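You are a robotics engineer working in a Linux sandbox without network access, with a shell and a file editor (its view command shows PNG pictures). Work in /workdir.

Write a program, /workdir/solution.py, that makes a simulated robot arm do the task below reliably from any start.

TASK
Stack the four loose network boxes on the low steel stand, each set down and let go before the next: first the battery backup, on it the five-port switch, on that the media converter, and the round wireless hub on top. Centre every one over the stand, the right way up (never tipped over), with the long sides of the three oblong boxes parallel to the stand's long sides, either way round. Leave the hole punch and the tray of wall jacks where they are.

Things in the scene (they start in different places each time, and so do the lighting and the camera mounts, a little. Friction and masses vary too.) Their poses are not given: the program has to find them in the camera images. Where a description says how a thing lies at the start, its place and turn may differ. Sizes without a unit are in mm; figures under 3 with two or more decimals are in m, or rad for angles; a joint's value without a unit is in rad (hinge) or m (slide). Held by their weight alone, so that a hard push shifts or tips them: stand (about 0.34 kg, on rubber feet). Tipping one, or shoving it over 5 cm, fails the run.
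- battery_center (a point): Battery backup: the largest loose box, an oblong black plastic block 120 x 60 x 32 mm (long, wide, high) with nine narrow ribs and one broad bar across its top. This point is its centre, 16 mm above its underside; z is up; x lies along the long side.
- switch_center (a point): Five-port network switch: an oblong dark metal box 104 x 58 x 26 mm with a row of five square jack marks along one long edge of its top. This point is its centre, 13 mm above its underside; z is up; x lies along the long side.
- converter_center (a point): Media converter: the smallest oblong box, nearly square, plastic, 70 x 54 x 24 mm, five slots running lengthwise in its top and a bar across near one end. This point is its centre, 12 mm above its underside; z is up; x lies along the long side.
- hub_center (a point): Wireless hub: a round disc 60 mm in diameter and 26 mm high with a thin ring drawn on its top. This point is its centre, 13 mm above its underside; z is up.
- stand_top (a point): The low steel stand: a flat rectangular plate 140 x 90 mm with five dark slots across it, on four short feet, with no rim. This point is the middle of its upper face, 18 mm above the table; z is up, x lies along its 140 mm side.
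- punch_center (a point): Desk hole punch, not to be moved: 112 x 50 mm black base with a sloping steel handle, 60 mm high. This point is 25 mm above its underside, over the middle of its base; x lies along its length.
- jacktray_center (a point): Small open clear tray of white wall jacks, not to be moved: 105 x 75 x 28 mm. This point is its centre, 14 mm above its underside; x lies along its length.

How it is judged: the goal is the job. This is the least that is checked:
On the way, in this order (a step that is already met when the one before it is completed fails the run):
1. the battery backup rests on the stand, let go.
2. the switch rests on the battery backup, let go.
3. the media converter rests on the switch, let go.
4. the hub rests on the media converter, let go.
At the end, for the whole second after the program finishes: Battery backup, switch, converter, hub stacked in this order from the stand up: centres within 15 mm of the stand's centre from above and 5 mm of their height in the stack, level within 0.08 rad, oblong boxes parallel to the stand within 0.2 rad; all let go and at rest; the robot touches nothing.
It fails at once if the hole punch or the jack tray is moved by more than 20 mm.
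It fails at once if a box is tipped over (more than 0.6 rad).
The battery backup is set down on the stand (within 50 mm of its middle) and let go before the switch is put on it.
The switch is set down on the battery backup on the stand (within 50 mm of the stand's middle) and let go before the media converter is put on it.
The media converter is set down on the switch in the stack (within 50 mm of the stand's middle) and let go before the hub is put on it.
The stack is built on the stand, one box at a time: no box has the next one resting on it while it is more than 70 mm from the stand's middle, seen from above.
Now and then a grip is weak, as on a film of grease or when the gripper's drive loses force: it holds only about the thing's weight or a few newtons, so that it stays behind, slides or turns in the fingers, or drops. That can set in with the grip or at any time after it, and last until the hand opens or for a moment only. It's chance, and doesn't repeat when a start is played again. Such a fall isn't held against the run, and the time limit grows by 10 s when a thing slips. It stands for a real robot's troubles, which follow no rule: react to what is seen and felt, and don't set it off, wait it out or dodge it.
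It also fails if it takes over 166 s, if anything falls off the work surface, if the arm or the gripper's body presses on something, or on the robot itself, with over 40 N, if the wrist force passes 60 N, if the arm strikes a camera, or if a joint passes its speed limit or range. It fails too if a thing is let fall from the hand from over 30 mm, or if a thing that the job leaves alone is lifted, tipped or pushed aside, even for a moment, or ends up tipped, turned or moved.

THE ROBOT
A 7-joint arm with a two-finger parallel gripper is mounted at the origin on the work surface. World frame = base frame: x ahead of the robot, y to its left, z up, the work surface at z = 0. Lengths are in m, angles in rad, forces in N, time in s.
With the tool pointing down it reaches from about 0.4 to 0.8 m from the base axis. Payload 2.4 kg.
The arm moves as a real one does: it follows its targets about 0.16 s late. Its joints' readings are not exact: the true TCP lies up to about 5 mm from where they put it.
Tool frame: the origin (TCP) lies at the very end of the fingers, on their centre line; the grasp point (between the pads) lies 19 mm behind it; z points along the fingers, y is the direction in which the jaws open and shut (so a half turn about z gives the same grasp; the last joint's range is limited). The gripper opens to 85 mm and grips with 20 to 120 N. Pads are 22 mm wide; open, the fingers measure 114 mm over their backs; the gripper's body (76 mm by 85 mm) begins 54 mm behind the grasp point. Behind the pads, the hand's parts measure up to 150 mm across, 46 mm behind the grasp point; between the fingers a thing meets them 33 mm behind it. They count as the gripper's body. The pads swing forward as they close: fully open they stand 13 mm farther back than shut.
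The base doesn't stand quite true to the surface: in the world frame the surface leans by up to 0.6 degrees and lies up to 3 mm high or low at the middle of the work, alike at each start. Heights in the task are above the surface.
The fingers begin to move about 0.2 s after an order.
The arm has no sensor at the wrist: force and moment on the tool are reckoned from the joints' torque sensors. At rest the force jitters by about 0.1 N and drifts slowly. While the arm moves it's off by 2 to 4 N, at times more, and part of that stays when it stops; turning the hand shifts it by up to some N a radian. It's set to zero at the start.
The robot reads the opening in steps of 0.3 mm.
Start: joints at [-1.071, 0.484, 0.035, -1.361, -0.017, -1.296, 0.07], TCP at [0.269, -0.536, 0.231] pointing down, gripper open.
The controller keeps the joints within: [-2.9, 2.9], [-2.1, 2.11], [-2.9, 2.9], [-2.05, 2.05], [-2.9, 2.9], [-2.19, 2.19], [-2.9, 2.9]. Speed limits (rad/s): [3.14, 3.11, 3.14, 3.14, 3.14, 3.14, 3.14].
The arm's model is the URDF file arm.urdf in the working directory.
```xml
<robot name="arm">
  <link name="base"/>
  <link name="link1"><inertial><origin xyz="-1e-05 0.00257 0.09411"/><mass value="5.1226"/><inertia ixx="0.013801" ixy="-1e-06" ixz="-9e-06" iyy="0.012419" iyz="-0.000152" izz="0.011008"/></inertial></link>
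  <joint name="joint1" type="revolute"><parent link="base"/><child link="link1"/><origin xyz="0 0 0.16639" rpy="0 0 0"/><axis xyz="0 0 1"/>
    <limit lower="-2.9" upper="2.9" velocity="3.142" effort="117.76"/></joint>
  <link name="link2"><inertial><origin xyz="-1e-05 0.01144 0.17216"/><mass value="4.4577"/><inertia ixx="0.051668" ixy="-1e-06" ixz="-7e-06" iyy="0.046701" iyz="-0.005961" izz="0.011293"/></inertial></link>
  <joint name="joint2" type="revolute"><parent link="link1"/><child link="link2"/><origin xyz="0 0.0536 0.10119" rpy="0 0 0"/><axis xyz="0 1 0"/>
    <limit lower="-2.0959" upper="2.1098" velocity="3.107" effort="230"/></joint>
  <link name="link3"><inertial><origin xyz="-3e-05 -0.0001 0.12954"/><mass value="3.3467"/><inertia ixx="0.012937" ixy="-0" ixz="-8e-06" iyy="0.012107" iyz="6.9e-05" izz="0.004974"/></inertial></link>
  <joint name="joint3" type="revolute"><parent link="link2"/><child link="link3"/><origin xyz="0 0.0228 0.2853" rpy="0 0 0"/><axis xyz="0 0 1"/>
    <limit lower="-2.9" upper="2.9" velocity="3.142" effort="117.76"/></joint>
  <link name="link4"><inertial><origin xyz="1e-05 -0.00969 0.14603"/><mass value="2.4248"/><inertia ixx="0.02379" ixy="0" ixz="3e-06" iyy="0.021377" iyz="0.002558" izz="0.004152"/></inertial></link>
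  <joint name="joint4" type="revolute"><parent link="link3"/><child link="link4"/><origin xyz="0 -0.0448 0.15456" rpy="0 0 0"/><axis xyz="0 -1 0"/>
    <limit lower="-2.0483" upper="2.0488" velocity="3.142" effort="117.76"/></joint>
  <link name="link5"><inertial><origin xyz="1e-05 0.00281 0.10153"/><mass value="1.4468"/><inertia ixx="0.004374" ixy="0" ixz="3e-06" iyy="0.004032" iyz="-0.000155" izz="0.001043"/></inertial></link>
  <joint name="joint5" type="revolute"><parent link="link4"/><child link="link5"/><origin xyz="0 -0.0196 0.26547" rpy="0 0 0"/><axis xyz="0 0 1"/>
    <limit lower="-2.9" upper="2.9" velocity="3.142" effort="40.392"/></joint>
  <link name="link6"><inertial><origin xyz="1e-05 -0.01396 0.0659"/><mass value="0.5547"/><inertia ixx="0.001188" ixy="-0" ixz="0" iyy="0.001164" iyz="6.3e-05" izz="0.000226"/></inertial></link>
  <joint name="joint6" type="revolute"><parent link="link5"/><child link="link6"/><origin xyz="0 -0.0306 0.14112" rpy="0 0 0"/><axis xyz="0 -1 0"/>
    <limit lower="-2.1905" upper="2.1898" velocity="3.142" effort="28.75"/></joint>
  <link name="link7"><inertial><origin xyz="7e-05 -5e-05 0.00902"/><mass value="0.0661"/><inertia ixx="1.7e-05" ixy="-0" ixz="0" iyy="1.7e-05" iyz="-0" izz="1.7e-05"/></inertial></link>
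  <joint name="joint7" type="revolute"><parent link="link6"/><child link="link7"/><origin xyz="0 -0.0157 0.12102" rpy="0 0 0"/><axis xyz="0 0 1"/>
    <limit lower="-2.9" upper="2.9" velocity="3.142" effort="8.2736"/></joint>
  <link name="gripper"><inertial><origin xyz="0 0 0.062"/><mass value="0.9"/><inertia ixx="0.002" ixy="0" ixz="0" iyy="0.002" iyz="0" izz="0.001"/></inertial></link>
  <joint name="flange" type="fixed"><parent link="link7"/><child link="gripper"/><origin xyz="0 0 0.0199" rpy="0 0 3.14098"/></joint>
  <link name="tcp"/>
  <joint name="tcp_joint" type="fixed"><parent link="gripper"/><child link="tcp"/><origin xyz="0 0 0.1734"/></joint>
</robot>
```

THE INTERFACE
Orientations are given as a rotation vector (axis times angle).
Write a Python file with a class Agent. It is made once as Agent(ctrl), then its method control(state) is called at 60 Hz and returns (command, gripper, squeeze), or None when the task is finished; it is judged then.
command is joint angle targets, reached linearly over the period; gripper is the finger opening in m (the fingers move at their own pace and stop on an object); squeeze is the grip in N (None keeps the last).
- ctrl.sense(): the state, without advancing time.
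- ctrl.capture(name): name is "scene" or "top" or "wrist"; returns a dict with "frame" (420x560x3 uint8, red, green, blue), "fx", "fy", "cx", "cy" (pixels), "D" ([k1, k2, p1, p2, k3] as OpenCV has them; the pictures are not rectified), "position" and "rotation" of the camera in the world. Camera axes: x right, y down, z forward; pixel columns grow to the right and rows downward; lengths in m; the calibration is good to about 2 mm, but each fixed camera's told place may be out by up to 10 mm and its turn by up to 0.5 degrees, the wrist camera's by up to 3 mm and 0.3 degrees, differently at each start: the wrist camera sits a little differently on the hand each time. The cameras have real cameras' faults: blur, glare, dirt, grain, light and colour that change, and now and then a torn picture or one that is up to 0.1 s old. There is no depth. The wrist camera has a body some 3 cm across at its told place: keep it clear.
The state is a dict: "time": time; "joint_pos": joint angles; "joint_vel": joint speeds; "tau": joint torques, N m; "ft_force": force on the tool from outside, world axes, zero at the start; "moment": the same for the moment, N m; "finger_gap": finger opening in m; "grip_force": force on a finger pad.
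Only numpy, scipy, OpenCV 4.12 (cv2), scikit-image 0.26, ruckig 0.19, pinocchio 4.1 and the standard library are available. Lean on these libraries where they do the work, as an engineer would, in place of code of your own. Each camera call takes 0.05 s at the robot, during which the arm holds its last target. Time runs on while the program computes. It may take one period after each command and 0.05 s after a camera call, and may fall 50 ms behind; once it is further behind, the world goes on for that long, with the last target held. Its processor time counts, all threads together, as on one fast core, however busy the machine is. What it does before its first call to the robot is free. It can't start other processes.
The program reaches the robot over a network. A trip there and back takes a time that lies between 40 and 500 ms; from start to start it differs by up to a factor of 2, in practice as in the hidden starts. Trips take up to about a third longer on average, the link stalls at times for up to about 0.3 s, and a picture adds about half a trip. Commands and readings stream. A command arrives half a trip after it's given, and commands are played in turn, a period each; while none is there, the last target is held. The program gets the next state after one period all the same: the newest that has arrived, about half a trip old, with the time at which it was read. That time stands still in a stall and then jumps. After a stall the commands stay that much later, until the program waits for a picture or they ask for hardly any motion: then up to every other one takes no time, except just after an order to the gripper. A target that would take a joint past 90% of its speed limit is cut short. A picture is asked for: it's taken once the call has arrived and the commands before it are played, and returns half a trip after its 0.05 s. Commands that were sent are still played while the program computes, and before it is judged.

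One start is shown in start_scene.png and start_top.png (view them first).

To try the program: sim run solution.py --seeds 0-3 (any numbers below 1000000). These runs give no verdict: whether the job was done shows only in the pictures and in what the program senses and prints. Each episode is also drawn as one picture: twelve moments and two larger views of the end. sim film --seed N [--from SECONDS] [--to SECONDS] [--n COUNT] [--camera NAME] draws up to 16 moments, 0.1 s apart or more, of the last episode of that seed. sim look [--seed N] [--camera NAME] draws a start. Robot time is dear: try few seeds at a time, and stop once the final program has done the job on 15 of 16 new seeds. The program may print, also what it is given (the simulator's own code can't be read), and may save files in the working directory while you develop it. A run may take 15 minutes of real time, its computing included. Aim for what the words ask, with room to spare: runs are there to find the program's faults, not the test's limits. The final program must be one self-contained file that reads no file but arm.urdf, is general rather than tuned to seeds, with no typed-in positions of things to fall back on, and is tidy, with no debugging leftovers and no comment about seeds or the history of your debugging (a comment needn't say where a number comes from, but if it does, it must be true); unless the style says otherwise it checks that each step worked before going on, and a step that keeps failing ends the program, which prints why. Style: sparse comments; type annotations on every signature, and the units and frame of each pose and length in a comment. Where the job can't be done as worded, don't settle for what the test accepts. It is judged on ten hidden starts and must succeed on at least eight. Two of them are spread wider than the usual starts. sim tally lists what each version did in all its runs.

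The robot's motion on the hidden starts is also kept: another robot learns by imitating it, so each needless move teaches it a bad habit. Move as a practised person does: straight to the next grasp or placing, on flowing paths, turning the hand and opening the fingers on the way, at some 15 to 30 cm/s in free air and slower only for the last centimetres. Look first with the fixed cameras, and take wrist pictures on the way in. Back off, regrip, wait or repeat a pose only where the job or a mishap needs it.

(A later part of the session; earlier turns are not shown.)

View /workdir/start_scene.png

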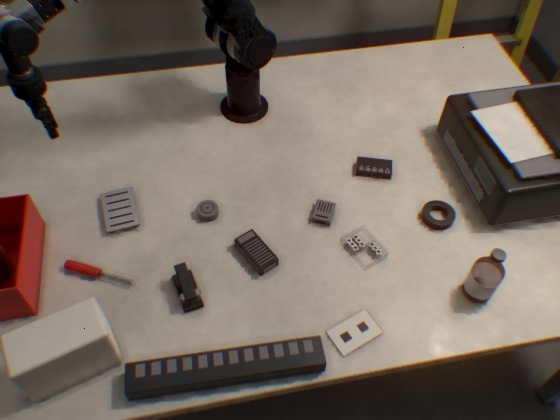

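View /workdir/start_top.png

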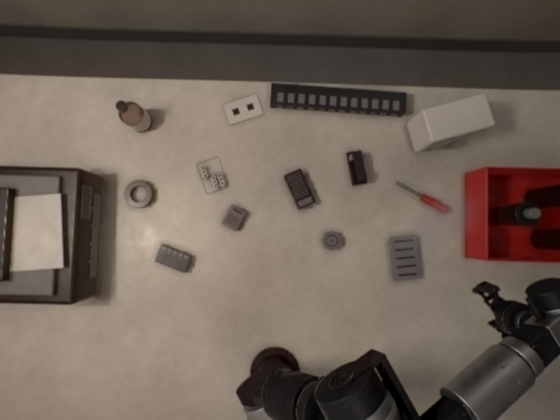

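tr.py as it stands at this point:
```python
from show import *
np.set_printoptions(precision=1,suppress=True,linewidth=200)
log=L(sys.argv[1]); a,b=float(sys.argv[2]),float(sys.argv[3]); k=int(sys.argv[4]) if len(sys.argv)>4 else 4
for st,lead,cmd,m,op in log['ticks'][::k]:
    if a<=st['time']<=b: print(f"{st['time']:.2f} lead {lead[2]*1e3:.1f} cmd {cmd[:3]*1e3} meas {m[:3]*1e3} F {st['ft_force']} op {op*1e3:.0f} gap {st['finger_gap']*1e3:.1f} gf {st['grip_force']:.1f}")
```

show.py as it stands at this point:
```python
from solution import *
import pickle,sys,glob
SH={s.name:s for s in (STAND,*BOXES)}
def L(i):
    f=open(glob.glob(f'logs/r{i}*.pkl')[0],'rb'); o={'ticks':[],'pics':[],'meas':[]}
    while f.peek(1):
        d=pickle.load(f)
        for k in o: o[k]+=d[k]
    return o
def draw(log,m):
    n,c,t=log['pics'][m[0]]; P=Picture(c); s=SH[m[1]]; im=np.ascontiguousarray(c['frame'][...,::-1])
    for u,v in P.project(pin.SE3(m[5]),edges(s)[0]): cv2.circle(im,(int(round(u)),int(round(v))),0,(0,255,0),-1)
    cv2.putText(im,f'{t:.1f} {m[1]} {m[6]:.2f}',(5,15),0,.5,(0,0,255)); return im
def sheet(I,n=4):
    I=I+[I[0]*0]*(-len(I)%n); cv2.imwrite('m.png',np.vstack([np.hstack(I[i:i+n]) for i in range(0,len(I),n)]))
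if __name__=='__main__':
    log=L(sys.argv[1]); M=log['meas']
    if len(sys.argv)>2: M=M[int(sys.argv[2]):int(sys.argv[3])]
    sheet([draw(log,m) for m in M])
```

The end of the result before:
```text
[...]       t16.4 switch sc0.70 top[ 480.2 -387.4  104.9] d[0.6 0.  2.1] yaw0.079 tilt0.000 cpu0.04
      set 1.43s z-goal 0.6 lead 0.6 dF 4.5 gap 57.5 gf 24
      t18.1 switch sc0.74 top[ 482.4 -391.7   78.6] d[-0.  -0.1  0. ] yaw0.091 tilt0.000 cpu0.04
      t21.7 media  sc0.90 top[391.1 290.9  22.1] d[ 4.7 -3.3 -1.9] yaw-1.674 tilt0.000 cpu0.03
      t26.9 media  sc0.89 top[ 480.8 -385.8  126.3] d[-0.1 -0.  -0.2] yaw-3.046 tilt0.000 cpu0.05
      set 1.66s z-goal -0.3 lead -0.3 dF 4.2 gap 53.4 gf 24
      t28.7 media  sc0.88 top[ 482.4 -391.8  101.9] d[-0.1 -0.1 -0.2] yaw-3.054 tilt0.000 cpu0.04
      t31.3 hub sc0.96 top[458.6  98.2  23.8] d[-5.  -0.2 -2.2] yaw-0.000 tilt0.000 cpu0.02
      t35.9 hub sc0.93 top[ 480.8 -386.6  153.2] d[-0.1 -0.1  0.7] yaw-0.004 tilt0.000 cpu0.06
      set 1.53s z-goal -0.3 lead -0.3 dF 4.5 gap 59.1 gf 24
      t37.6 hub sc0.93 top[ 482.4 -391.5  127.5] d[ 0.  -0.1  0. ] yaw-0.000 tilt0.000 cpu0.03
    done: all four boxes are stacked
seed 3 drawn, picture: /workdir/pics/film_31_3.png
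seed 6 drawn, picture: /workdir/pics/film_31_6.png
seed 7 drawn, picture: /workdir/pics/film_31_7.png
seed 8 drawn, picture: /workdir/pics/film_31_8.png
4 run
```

```bash
cd /workdir; python tr.py 19789 4.6 6.3 3| cut -c1-150; echo;  python tr.py 19789 8.4 13.6 6| cut -c1-150; echo; python tr.py 19804 24.5 27.6 6 | cut -c1-150; python - <<'E'
from show import *
a=L('19789'); b=L('19804')
def dr(log,i):
    m=log['meas'][i]; return draw(log,m)
sheet([dr(a,i) for i in (0,1,2,3,4,5,6)]+[dr(b,i) for i in (1,2,3,8,9)])
E
```

View /workdir/m.png

```text
4.65 lead 6.4 cmd [ 507.4 -195.4    9.1] meas [ 507.3 -195.6   38.1] F [-1.4  0.7 -1.6] op 70 gap 69.9 gf 0.0
4.69 lead 6.4 cmd [ 507.4 -195.4    7.3] meas [ 507.2 -195.6   32.4] F [-0.4 -0.9 -1. ] op 48 gap 69.9 gf 0.0
4.75 lead 6.4 cmd [ 507.4 -195.4    6.6] meas [ 507.2 -195.6   25. ] F [ 0.  -0.5 -1.8] op 48 gap 69.9 gf 0.0
4.78 lead 6.4 cmd [ 507.4 -195.4    6.4] meas [ 507.2 -195.5   21.1] F [-0.7 -0.8 -0.8] op 48 gap 69.9 gf 0.0
4.84 lead 6.4 cmd [ 507.4 -195.4    6.4] meas [ 507.  -195.4   15.2] F [-0.2  0.3 -0.3] op 48 gap 69.9 gf 0.0
4.88 lead 6.4 cmd [ 507.4 -195.4    6.4] meas [ 506.9 -195.4   11.9] F [-0.7 -0.4 -1.3] op 48 gap 69.9 gf 0.0
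4.93 lead 6.4 cmd [ 507.4 -195.4    6.4] meas [ 506.9 -195.3    9.2] F [-0.3 -0.9 -2. ] op 48 gap 69.9 gf 0.0
4.98 lead 6.4 cmd [ 507.4 -195.4    6.4] meas [ 507.  -195.3    7.7] F [-1.6 -0.5 -2.5] op 48 gap 69.9 gf 0.0
5.03 lead 6.4 cmd [ 507.4 -195.4    6.4] meas [ 507.2 -195.4    7.1] F [-0.5 -0.7 -2.4] op 48 gap 66.4 gf 0.0
5.10 lead 13.1 cmd [ 507.4 -195.4    6.4] meas [ 507.7 -195.4    7.2] F [0.5 0.4 7.1] op 48 gap 59.6 gf 24.9
5.13 lead 23.1 cmd [ 507.4 -195.4    6.8] meas [ 507.7 -195.4    7.2] F [-1.2  0.1 11.2] op 48 gap 59.6 gf 25.4
5.18 lead 33.1 cmd [ 507.4 -195.4    8.3] meas [ 507.7 -195.4    7.2] F [-1.2  0.6 10.1] op 48 gap 59.6 gf 25.4
5.24 lead 43.1 cmd [ 507.4 -195.4   11.8] meas [ 507.7 -195.4    7.2] F [-1.3  0.6 10.5] op 48 gap 59.6 gf 25.5
5.29 lead 53.1 cmd [ 507.4 -195.4   17.6] meas [ 507.7 -195.4    7.1] F [ 0.4 -0.4  0.6] op 48 gap 59.6 gf 24.8
5.35 lead 63.1 cmd [ 507.4 -195.4   25.5] meas [ 507.8 -195.4    7. ] F [ 0.9 -0.5 -2. ] op 48 gap 59.6 gf 24.5
5.38 lead 73.1 cmd [ 507.4 -195.4   34.8] meas [ 507.8 -195.4    7. ] F [ 1.1 -0.8 -3.3] op 48 gap 59.6 gf 19.5
5.43 lead 83.1 cmd [ 507.4 -195.4   44.8] meas [ 507.6 -195.3    7.5] F [ 2.  -0.1 -3.3] op 48 gap 59.6 gf 13.7
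5.49 lead 93.1 cmd [ 507.4 -195.4   54.8] meas [ 506.3 -195.    10.1] F [ 1.5 -0.6 -3.9] op 48 gap 59.6 gf 12.6
5.54 lead 96.5 cmd [ 507.4 -195.3   64.7] meas [ 505.3 -194.9   14.7] F [ 0.6  0.1 -4.2] op 48 gap 59.6 gf 10.7
5.59 lead 96.5 cmd [ 507.1 -194.9   74.3] meas [ 505.2 -194.8   21.6] F [ 0.3 -0.1 -3.9] op 48 gap 59.6 gf 7.8
5.62 lead 96.5 cmd [ 506.1 -193.1   82.8] meas [ 505.4 -195.    27.2] F [-1.  -1.2 -2.8] op 48 gap 59.6 gf 4.4
5.69 lead 99.8 cmd [ 504.  -189.    89.4] meas [ 506.3 -195.2   39.9] F [ 0.2 -0.8 -1.6] op 85 gap 50.4 gf 0.0
5.75 lead 109.8 cmd [ 500.4 -182.3   93.8] meas [ 506.7 -195.4   51.5] F [ 0.1 -0.9 -1.5] op 85 gap 48.0 gf 0.0
5.79 lead 113.0 cmd [ 496.1 -174.2   96.9] meas [ 506.9 -195.4   59.7] F [ 1.1 -0.6 -1.8] op 85 gap 48.0 gf 0.0
5.84 lead 116.0 cmd [ 492.3 -167.1   99.9] meas [ 506.8 -195.    69.3] F [-1.5 -1.5 -1.7] op 85 gap 48.0 gf 0.0
5.90 lead 119.0 cmd [ 490.4 -163.7  103.5] meas [ 506.1 -193.    79.2] F [-0.8 -0.9 -2.2] op 85 gap 48.0 gf 0.0
5.93 lead 120.0 cmd [ 491.1 -165.4  107.9] meas [ 505.6 -191.    84.3] F [ 0.3 -1.6 -0.5] op 85 gap 48.0 gf 0.0
5.99 lead 120.0 cmd [ 494.1 -171.4  112.2] meas [ 503.3 -185.3   91.4] F [-0.4 -0.8 -1.1] op 85 gap 48.0 gf 0.0
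6.03 lead 120.0 cmd [ 498.1 -179.4  115.6] meas [ 500.4 -179.9   95.1] F [-0.5 -0.3 -1.5] op 85 gap 51.5 gf 0.0
6.09 lead 120.0 cmd [ 501.8 -186.7  117.8] meas [ 495.9 -172.5   99.4] F [-0.8  0.3 -1.4] op 85 gap 59.9 gf 0.0
6.15 lead 120.0 cmd [ 504.3 -191.7  119.1] meas [ 493.1 -168.4  104. ] F [-0.8  0.9 -0.7] op 85 gap 68.3 gf 0.0
6.19 lead 120.0 cmd [ 505.5 -194.2  119.8] meas [ 492.6 -168.3  107.3] F [-0.7  0.5 -1.5] op 85 gap 74.0 gf 0.0
6.24 lead 120.0 cmd [ 505.9 -195.   120. ] meas [ 493.9 -170.8  111. ] F [-1.6  0.6 -0.5] op 85 gap 80.5 gf 0.0
6.27 lead 120.0 cmd [ 506.  -195.1  120. ] meas [ 495.4 -173.1  113.1] F [-0.7  0.9 -1.1] op 85 gap 83.7 gf 0.0

8.42 lead 7.2 cmd [ 542.9 -251.1    7.2] meas [ 542.5 -251.4   17.6] F [-0.6 -1.3 -2. ] op 48 gap 82.1 gf 0.0
8.49 lead 7.2 cmd [ 542.9 -251.1    7.2] meas [ 542.4 -251.1   11.8] F [-1.1 -0.4 -2.3] op 48 gap 82.1 gf 0.0
8.62 lead 7.2 cmd [ 542.9 -251.1    7.2] meas [ 542.7 -251.1    8.1] F [-0.1  0.3 -2.3] op 48 gap 79.7 gf 0.0
8.71 lead 7.2 cmd [ 542.9 -251.1    7.2] meas [ 543.1 -251.2    7.9] F [-0.2  0.4 -1.5] op 48 gap 67.2 gf 0.0
8.81 lead 17.2 cmd [ 542.9 -251.1    7.3] meas [ 543.5 -251.2    8.1] F [-1.   0.3  8. ] op 48 gap 59.6 gf 26.1
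8.91 lead 37.2 cmd [ 542.9 -251.1   10.1] meas [ 543.5 -251.2    8.1] F [-1.3  1.3 10.3] op 48 gap 59.6 gf 26.4
9.01 lead 57.2 cmd [ 542.9 -251.1   20.8] meas [ 543.5 -251.2    8.1] F [-1.3  1.2 10.2] op 48 gap 59.6 gf 26.4
9.10 lead 77.2 cmd [ 542.9 -251.1   38.9] meas [ 543.5 -251.2    8.2] F [ 0.7 -0.1 -5. ] op 48 gap 59.6 gf 24.7
9.21 lead 95.2 cmd [ 542.9 -251.1   58.9] meas [ 541.1 -250.4   12.2] F [-1.1 -0.5 -8.3] op 48 gap 59.6 gf 25.1
9.31 lead 95.2 cmd [ 542.3 -249.5   77.9] meas [ 540.3 -250.3   25. ] F [-0.5  0.2 -8.1] op 48 gap 59.6 gf 25.1
9.40 lead 95.2 cmd [ 538.8 -239.6   90.7] meas [ 541.9 -250.8   42.2] F [ 0.4 -1.1 -7.3] op 48 gap 59.6 gf 25.1
9.52 lead 95.2 cmd [ 531.5 -219.    95. ] meas [ 542.4 -250.8   65.2] F [ 0.1 -1.2 -6.1] op 48 gap 59.6 gf 25.2
9.61 lead 95.2 cmd [ 522.6 -193.8   95.2] meas [ 541.9 -247.    80.9] F [ 0.3 -2.5 -5.9] op 48 gap 59.6 gf 25.2
9.72 lead 95.2 cmd [ 513.6 -168.4   95.2] meas [ 538.  -232.8   92.4] F [ 1.2 -2.7 -5.3] op 48 gap 59.6 gf 25.2
9.82 lead 95.2 cmd [ 504.5 -142.9   95.2] meas [ 529.3 -210.7   95.5] F [ 0.  -1.2 -6.4] op 48 gap 59.6 gf 25.2
9.91 lead 95.2 cmd [ 495.5 -117.5   95.2] meas [ 521.  -187.8   96.2] F [-0.8 -1.1 -6.6] op 48 gap 59.6 gf 25.2
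10.01 lead 95.2 cmd [487.3 -94.3  95.2] meas [ 512.1 -162.3   96.4] F [-0.7 -0.8 -6.2] op 48 gap 59.6 gf 25.2
10.10 lead 95.2 cmd [482.3 -80.4  95.2] meas [ 504.1 -138.4   96.5] F [ 0.3 -0.4 -6.5] op 48 gap 59.6 gf 25.2
10.21 lead 95.2 cmd [481.  -76.7  95.2] meas [ 494.8 -110.9   96.5] F [-1.6 -0.3 -7.1] op 48 gap 59.6 gf 25.2
10.30 lead 95.2 cmd [481.  -76.6  95.2] meas [487.9 -92.3  96.6] F [-2.3  0.6 -6.4] op 48 gap 59.6 gf 25.2
10.61 lead 95.2 cmd [481.  -76.5  95.2] meas [481.9 -76.8  96.1] F [-1.9  1.7 -3. ] op 48 gap 59.6 gf 25.2
10.72 lead 95.2 cmd [480.9 -74.   95.2] meas [481.7 -77.   95.8] F [-0.5 -0.7 -8.8] op 48 gap 59.3 gf 30.2
10.80 lead 95.2 cmd [480.2 -61.5  95.2] meas [481.5 -77.1  95.8] F [-1.1 -0.8 -6.5] op 48 gap 59.3 gf 30.3
10.91 lead 95.2 cmd [479.1 -38.2  95.2] meas [481.1 -75.9  95.5] F [-0.9 -1.1 -5.9] op 48 gap 59.3 gf 30.3
11.01 lead 81.9 cmd [477.7 -11.6  95. ] meas [480.3 -69.3  94.9] F [ 0.1 -2.8 -7.2] op 48 gap 59.3 gf 30.3
11.08 lead 61.9 cmd [476.6  10.5  91.3] meas [479.6 -58.   94.5] F [-0.2 -1.8 -6.9] op 48 gap 59.3 gf 30.3
11.20 lead 47.5 cmd [476.1  21.4  79. ] meas [478.5 -31.4  94.5] F [-0.4 -1.2 -6.7] op 48 gap 59.3 gf 30.3
11.31 lead 47.5 cmd [476.   23.2  62. ] meas [477.6  -8.9  94. ] F [-0.7 -0.9 -6.9] op 48 gap 59.3 gf 30.3
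11.41 lead 47.5 cmd [476.   23.2  50.7] meas [477.6   6.5  91.8] F [-1.5 -0.4 -5.4] op 48 gap 59.3 gf 30.3
11.52 lead 47.5 cmd [476.   23.2  47.7] meas [477.6  19.   81. ] F [-0.6  0.4 -5.7] op 48 gap 59.3 gf 30.3
11.93 lead 46.0 cmd [476.   23.2  47.5] meas [476.1  23.2  48.2] F [-0.8  0.1 -6.7] op 48 gap 59.3 gf 30.3
12.00 lead 41.2 cmd [475.8  23.3  47.1] meas [476.4  23.2  48.2] F [-0.8 -0.1 -6.8] op 48 gap 59.3 gf 30.3
12.12 lead 36.3 cmd [475.3  23.7  44.9] meas [476.4  23.3  48.1] F [-0.8 -0.  -6.7] op 48 gap 59.3 gf 30.3
12.19 lead 32.3 cmd [474.4  24.3  40.7] meas [475.5  23.5  47.5] F [-0.8 -0.5 -6.3] op 48 gap 59.3 gf 30.3
12.30 lead 31.8 cmd [473.9  24.6  36.2] meas [473.5  24.1  46.3] F [-1.7 -0.6 -6.3] op 48 gap 59.3 gf 30.3
12.42 lead 31.3 cmd [473.8  24.7  33.1] meas [474.1  24.6  43.4] F [-1.1 -1.3 -5.4] op 48 gap 59.3 gf 30.3
12.53 lead 30.8 cmd [473.8  24.7  31.8] meas [474.9  24.9  38.4] F [-0.9  0.9 -6.1] op 48 gap 59.3 gf 30.3
12.62 lead 30.3 cmd [473.8  24.7  31.3] meas [474.5  24.9  34.3] F [ 0.1 -0.5 -7.8] op 48 gap 59.3 gf 30.3
12.71 lead 29.8 cmd [473.8  24.7  30.8] meas [473.3  24.9  32.2] F [-1.6 -1.4 -6.7] op 48 gap 59.3 gf 30.3
12.82 lead 29.3 cmd [473.8  24.7  30.3] meas [473.3  24.9  31.8] F [-1.9 -0.7 -6. ] op 48 gap 59.3 gf 30.3
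12.90 lead 28.8 cmd [473.8  24.7  29.8] meas [473.6  24.9  31.7] F [-1.9 -0.4 -6.3] op 48 gap 59.3 gf 30.3
12.99 lead 28.3 cmd [473.8  24.7  29.3] meas [473.6  24.9  31.3] F [-1.7 -0.4 -6.7] op 48 gap 59.3 gf 30.3
13.11 lead 27.8 cmd [473.8  24.7  28.8] meas [473.3  24.8  30.6] F [-1.9 -0.3 -6.5] op 48 gap 59.3 gf 30.3
13.22 lead 27.3 cmd [473.8  24.7  28.3] meas [473.5  24.7  29.9] F [-1.3 -0.4 -6.4] op 48 gap 59.3 gf 30.3
13.32 lead 26.8 cmd [473.8  24.7  27.8] meas [473.7  24.7  29.3] F [-1.6 -0.3 -6.6] op 48 gap 59.3 gf 30.3
13.41 lead 26.3 cmd [473.8  24.7  27.3] meas [473.8  24.7  28.9] F [-1.2 -0.2 -7. ] op 48 gap 59.3 gf 30.3
13.52 lead 28.8 cmd [473.8  24.7  27.1] meas [473.8  24.7  28.7] F [-2.   0.5  1.7] op 82 gap 59.3 gf 31.2

24.57 lead 4.0 cmd [517.5 -78.8   4. ] meas [517.1 -78.5   7.6] F [-0.4 -0.4 -0.8] op 42 gap 75.9 gf 0.0
24.67 lead 4.0 cmd [517.5 -78.8   4. ] meas [517.2 -78.5   4.9] F [-0.2 -0.3  0.3] op 42 gap 75.3 gf 0.0
24.77 lead 4.0 cmd [517.5 -78.8   4. ] meas [517.7 -78.8   4.6] F [-0.9 -0.1  0.9] op 42 gap 60.7 gf 0.0
24.88 lead 17.3 cmd [517.5 -78.8   4.2] meas [518.1 -78.9   4.7] F [-0.8  0.1 11.9] op 42 gap 53.4 gf 24.9
24.98 lead 37.3 cmd [517.5 -78.8   8. ] meas [518.1 -78.9   4.7] F [-0.6  0.2 12.6] op 42 gap 53.4 gf 25.0
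25.07 lead 57.3 cmd [517.5 -78.8  20.2] meas [518.1 -78.9   4.7] F [-0.7  0.2 12.5] op 42 gap 53.4 gf 25.0
25.17 lead 77.3 cmd [517.5 -78.8  39. ] meas [517.9 -78.9   4.9] F [-0.8  0.1 -1.4] op 42 gap 53.4 gf 23.5
25.27 lead 97.3 cmd [517.5 -78.8  59. ] meas [515.5 -78.9   9.7] F [-1.2  0.7 -1.7] op 42 gap 53.4 gf 23.5
25.38 lead 112.7 cmd [517.4 -78.9  79. ] meas [515.1 -78.8  23.1] F [-0.2  0.4 -2.6] op 42 gap 53.4 gf 23.6
25.47 lead 112.7 cmd [516.7 -81.3  97.5] meas [516.3 -79.   40.5] F [ 0.1 -1.2 -1.7] op 42 gap 53.4 gf 23.6
25.57 lead 112.7 cmd [512.8 -93.2 109.2] meas [516.8 -79.   62.1] F [-0.3  1.1 -1.2] op 42 gap 53.4 gf 23.6
25.68 lead 112.7 cmd [ 505.6 -115.3  112.6] meas [516.9 -79.2  81.7] F [-0.5  0.8 -1.4] op 42 gap 53.4 gf 23.6
25.77 lead 112.7 cmd [ 497.3 -140.9  112.7] meas [515.9 -83.7  98.5] F [-0.   1.3 -1. ] op 42 gap 53.4 gf 23.6
25.88 lead 112.7 cmd [ 488.9 -166.6  112.7] meas [511.9 -97.5 108.7] F [-1.3  2.  -1.1] op 42 gap 53.4 gf 23.6
25.98 lead 112.7 cmd [ 480.6 -192.2  112.7] meas [ 506.2 -119.2  113. ] F [-0.8  0.3 -1.5] op 42 gap 53.4 gf 23.6
26.01 lead 112.7 cmd [ 472.3 -217.9  112.7] meas [ 503.6 -127.4  113.5] F [-0.8  0.6 -2.2] op 42 gap 53.4 gf 23.6
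26.18 lead 112.7 cmd [ 463.9 -243.6  112.7] meas [ 489.4 -169.1  113.7] F [-1.5 -0.8 -1.6] op 42 gap 53.4 gf 23.6
26.27 lead 112.7 cmd [ 455.6 -269.3  112.7] meas [ 483.4 -184.9  113.7] F [-0.6  0.3 -2. ] op 42 gap 53.4 gf 23.6
26.38 lead 112.7 cmd [ 447.2 -295.   112.7] meas [ 475.9 -206.   114. ] F [-1.6  0.6 -1.5] op 42 gap 53.4 gf 22.0
26.48 lead 112.7 cmd [ 438.9 -320.6  112.7] meas [ 468.4 -230.1  114.1] F [-3.1  0.4 -1.4] op 42 gap 53.4 gf 27.7
26.57 lead 112.7 cmd [ 430.5 -346.3  112.7] meas [ 460.2 -255.4  114.1] F [-1.7  1.6 -2.5] op 42 gap 53.4 gf 27.7
26.68 lead 104.7 cmd [ 422.2 -371.9  112.6] meas [ 451.9 -281.   114.1] F [-1.9  1.2 -0.9] op 42 gap 53.4 gf 27.7
26.76 lead 104.7 cmd [ 414.9 -394.4  110.9] meas [ 445.  -302.3  114.1] F [-2.1  0.4 -1.4] op 42 gap 53.4 gf 27.7
26.86 lead 104.7 cmd [ 410.8 -407.   107.3] meas [ 436.8 -327.9  114.1] F [-2.5  0.5 -1.6] op 42 gap 53.4 gf 27.7
26.97 lead 104.7 cmd [ 409.9 -409.8  105. ] meas [ 427.9 -355.5  114. ] F [-2.4  0.6 -2.4] op 42 gap 53.4 gf 27.7
27.07 lead 103.9 cmd [ 409.9 -409.9  104.7] meas [ 420.2 -379.8  113.2] F [-3.7 -0.7 -2. ] op 42 gap 53.4 gf 27.7
27.45 lead 99.1 cmd [ 409.9 -409.8  104.4] meas [ 409.7 -408.7  105.6] F [-3.1 -0.  -1. ] op 42 gap 53.4 gf 27.7
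27.56 lead 94.2 cmd [ 410.1 -409.2  102.6] meas [ 409.8 -409.1  105.5] F [-3.1  0.4 -0.9] op 42 gap 53.4 gf 27.7
```

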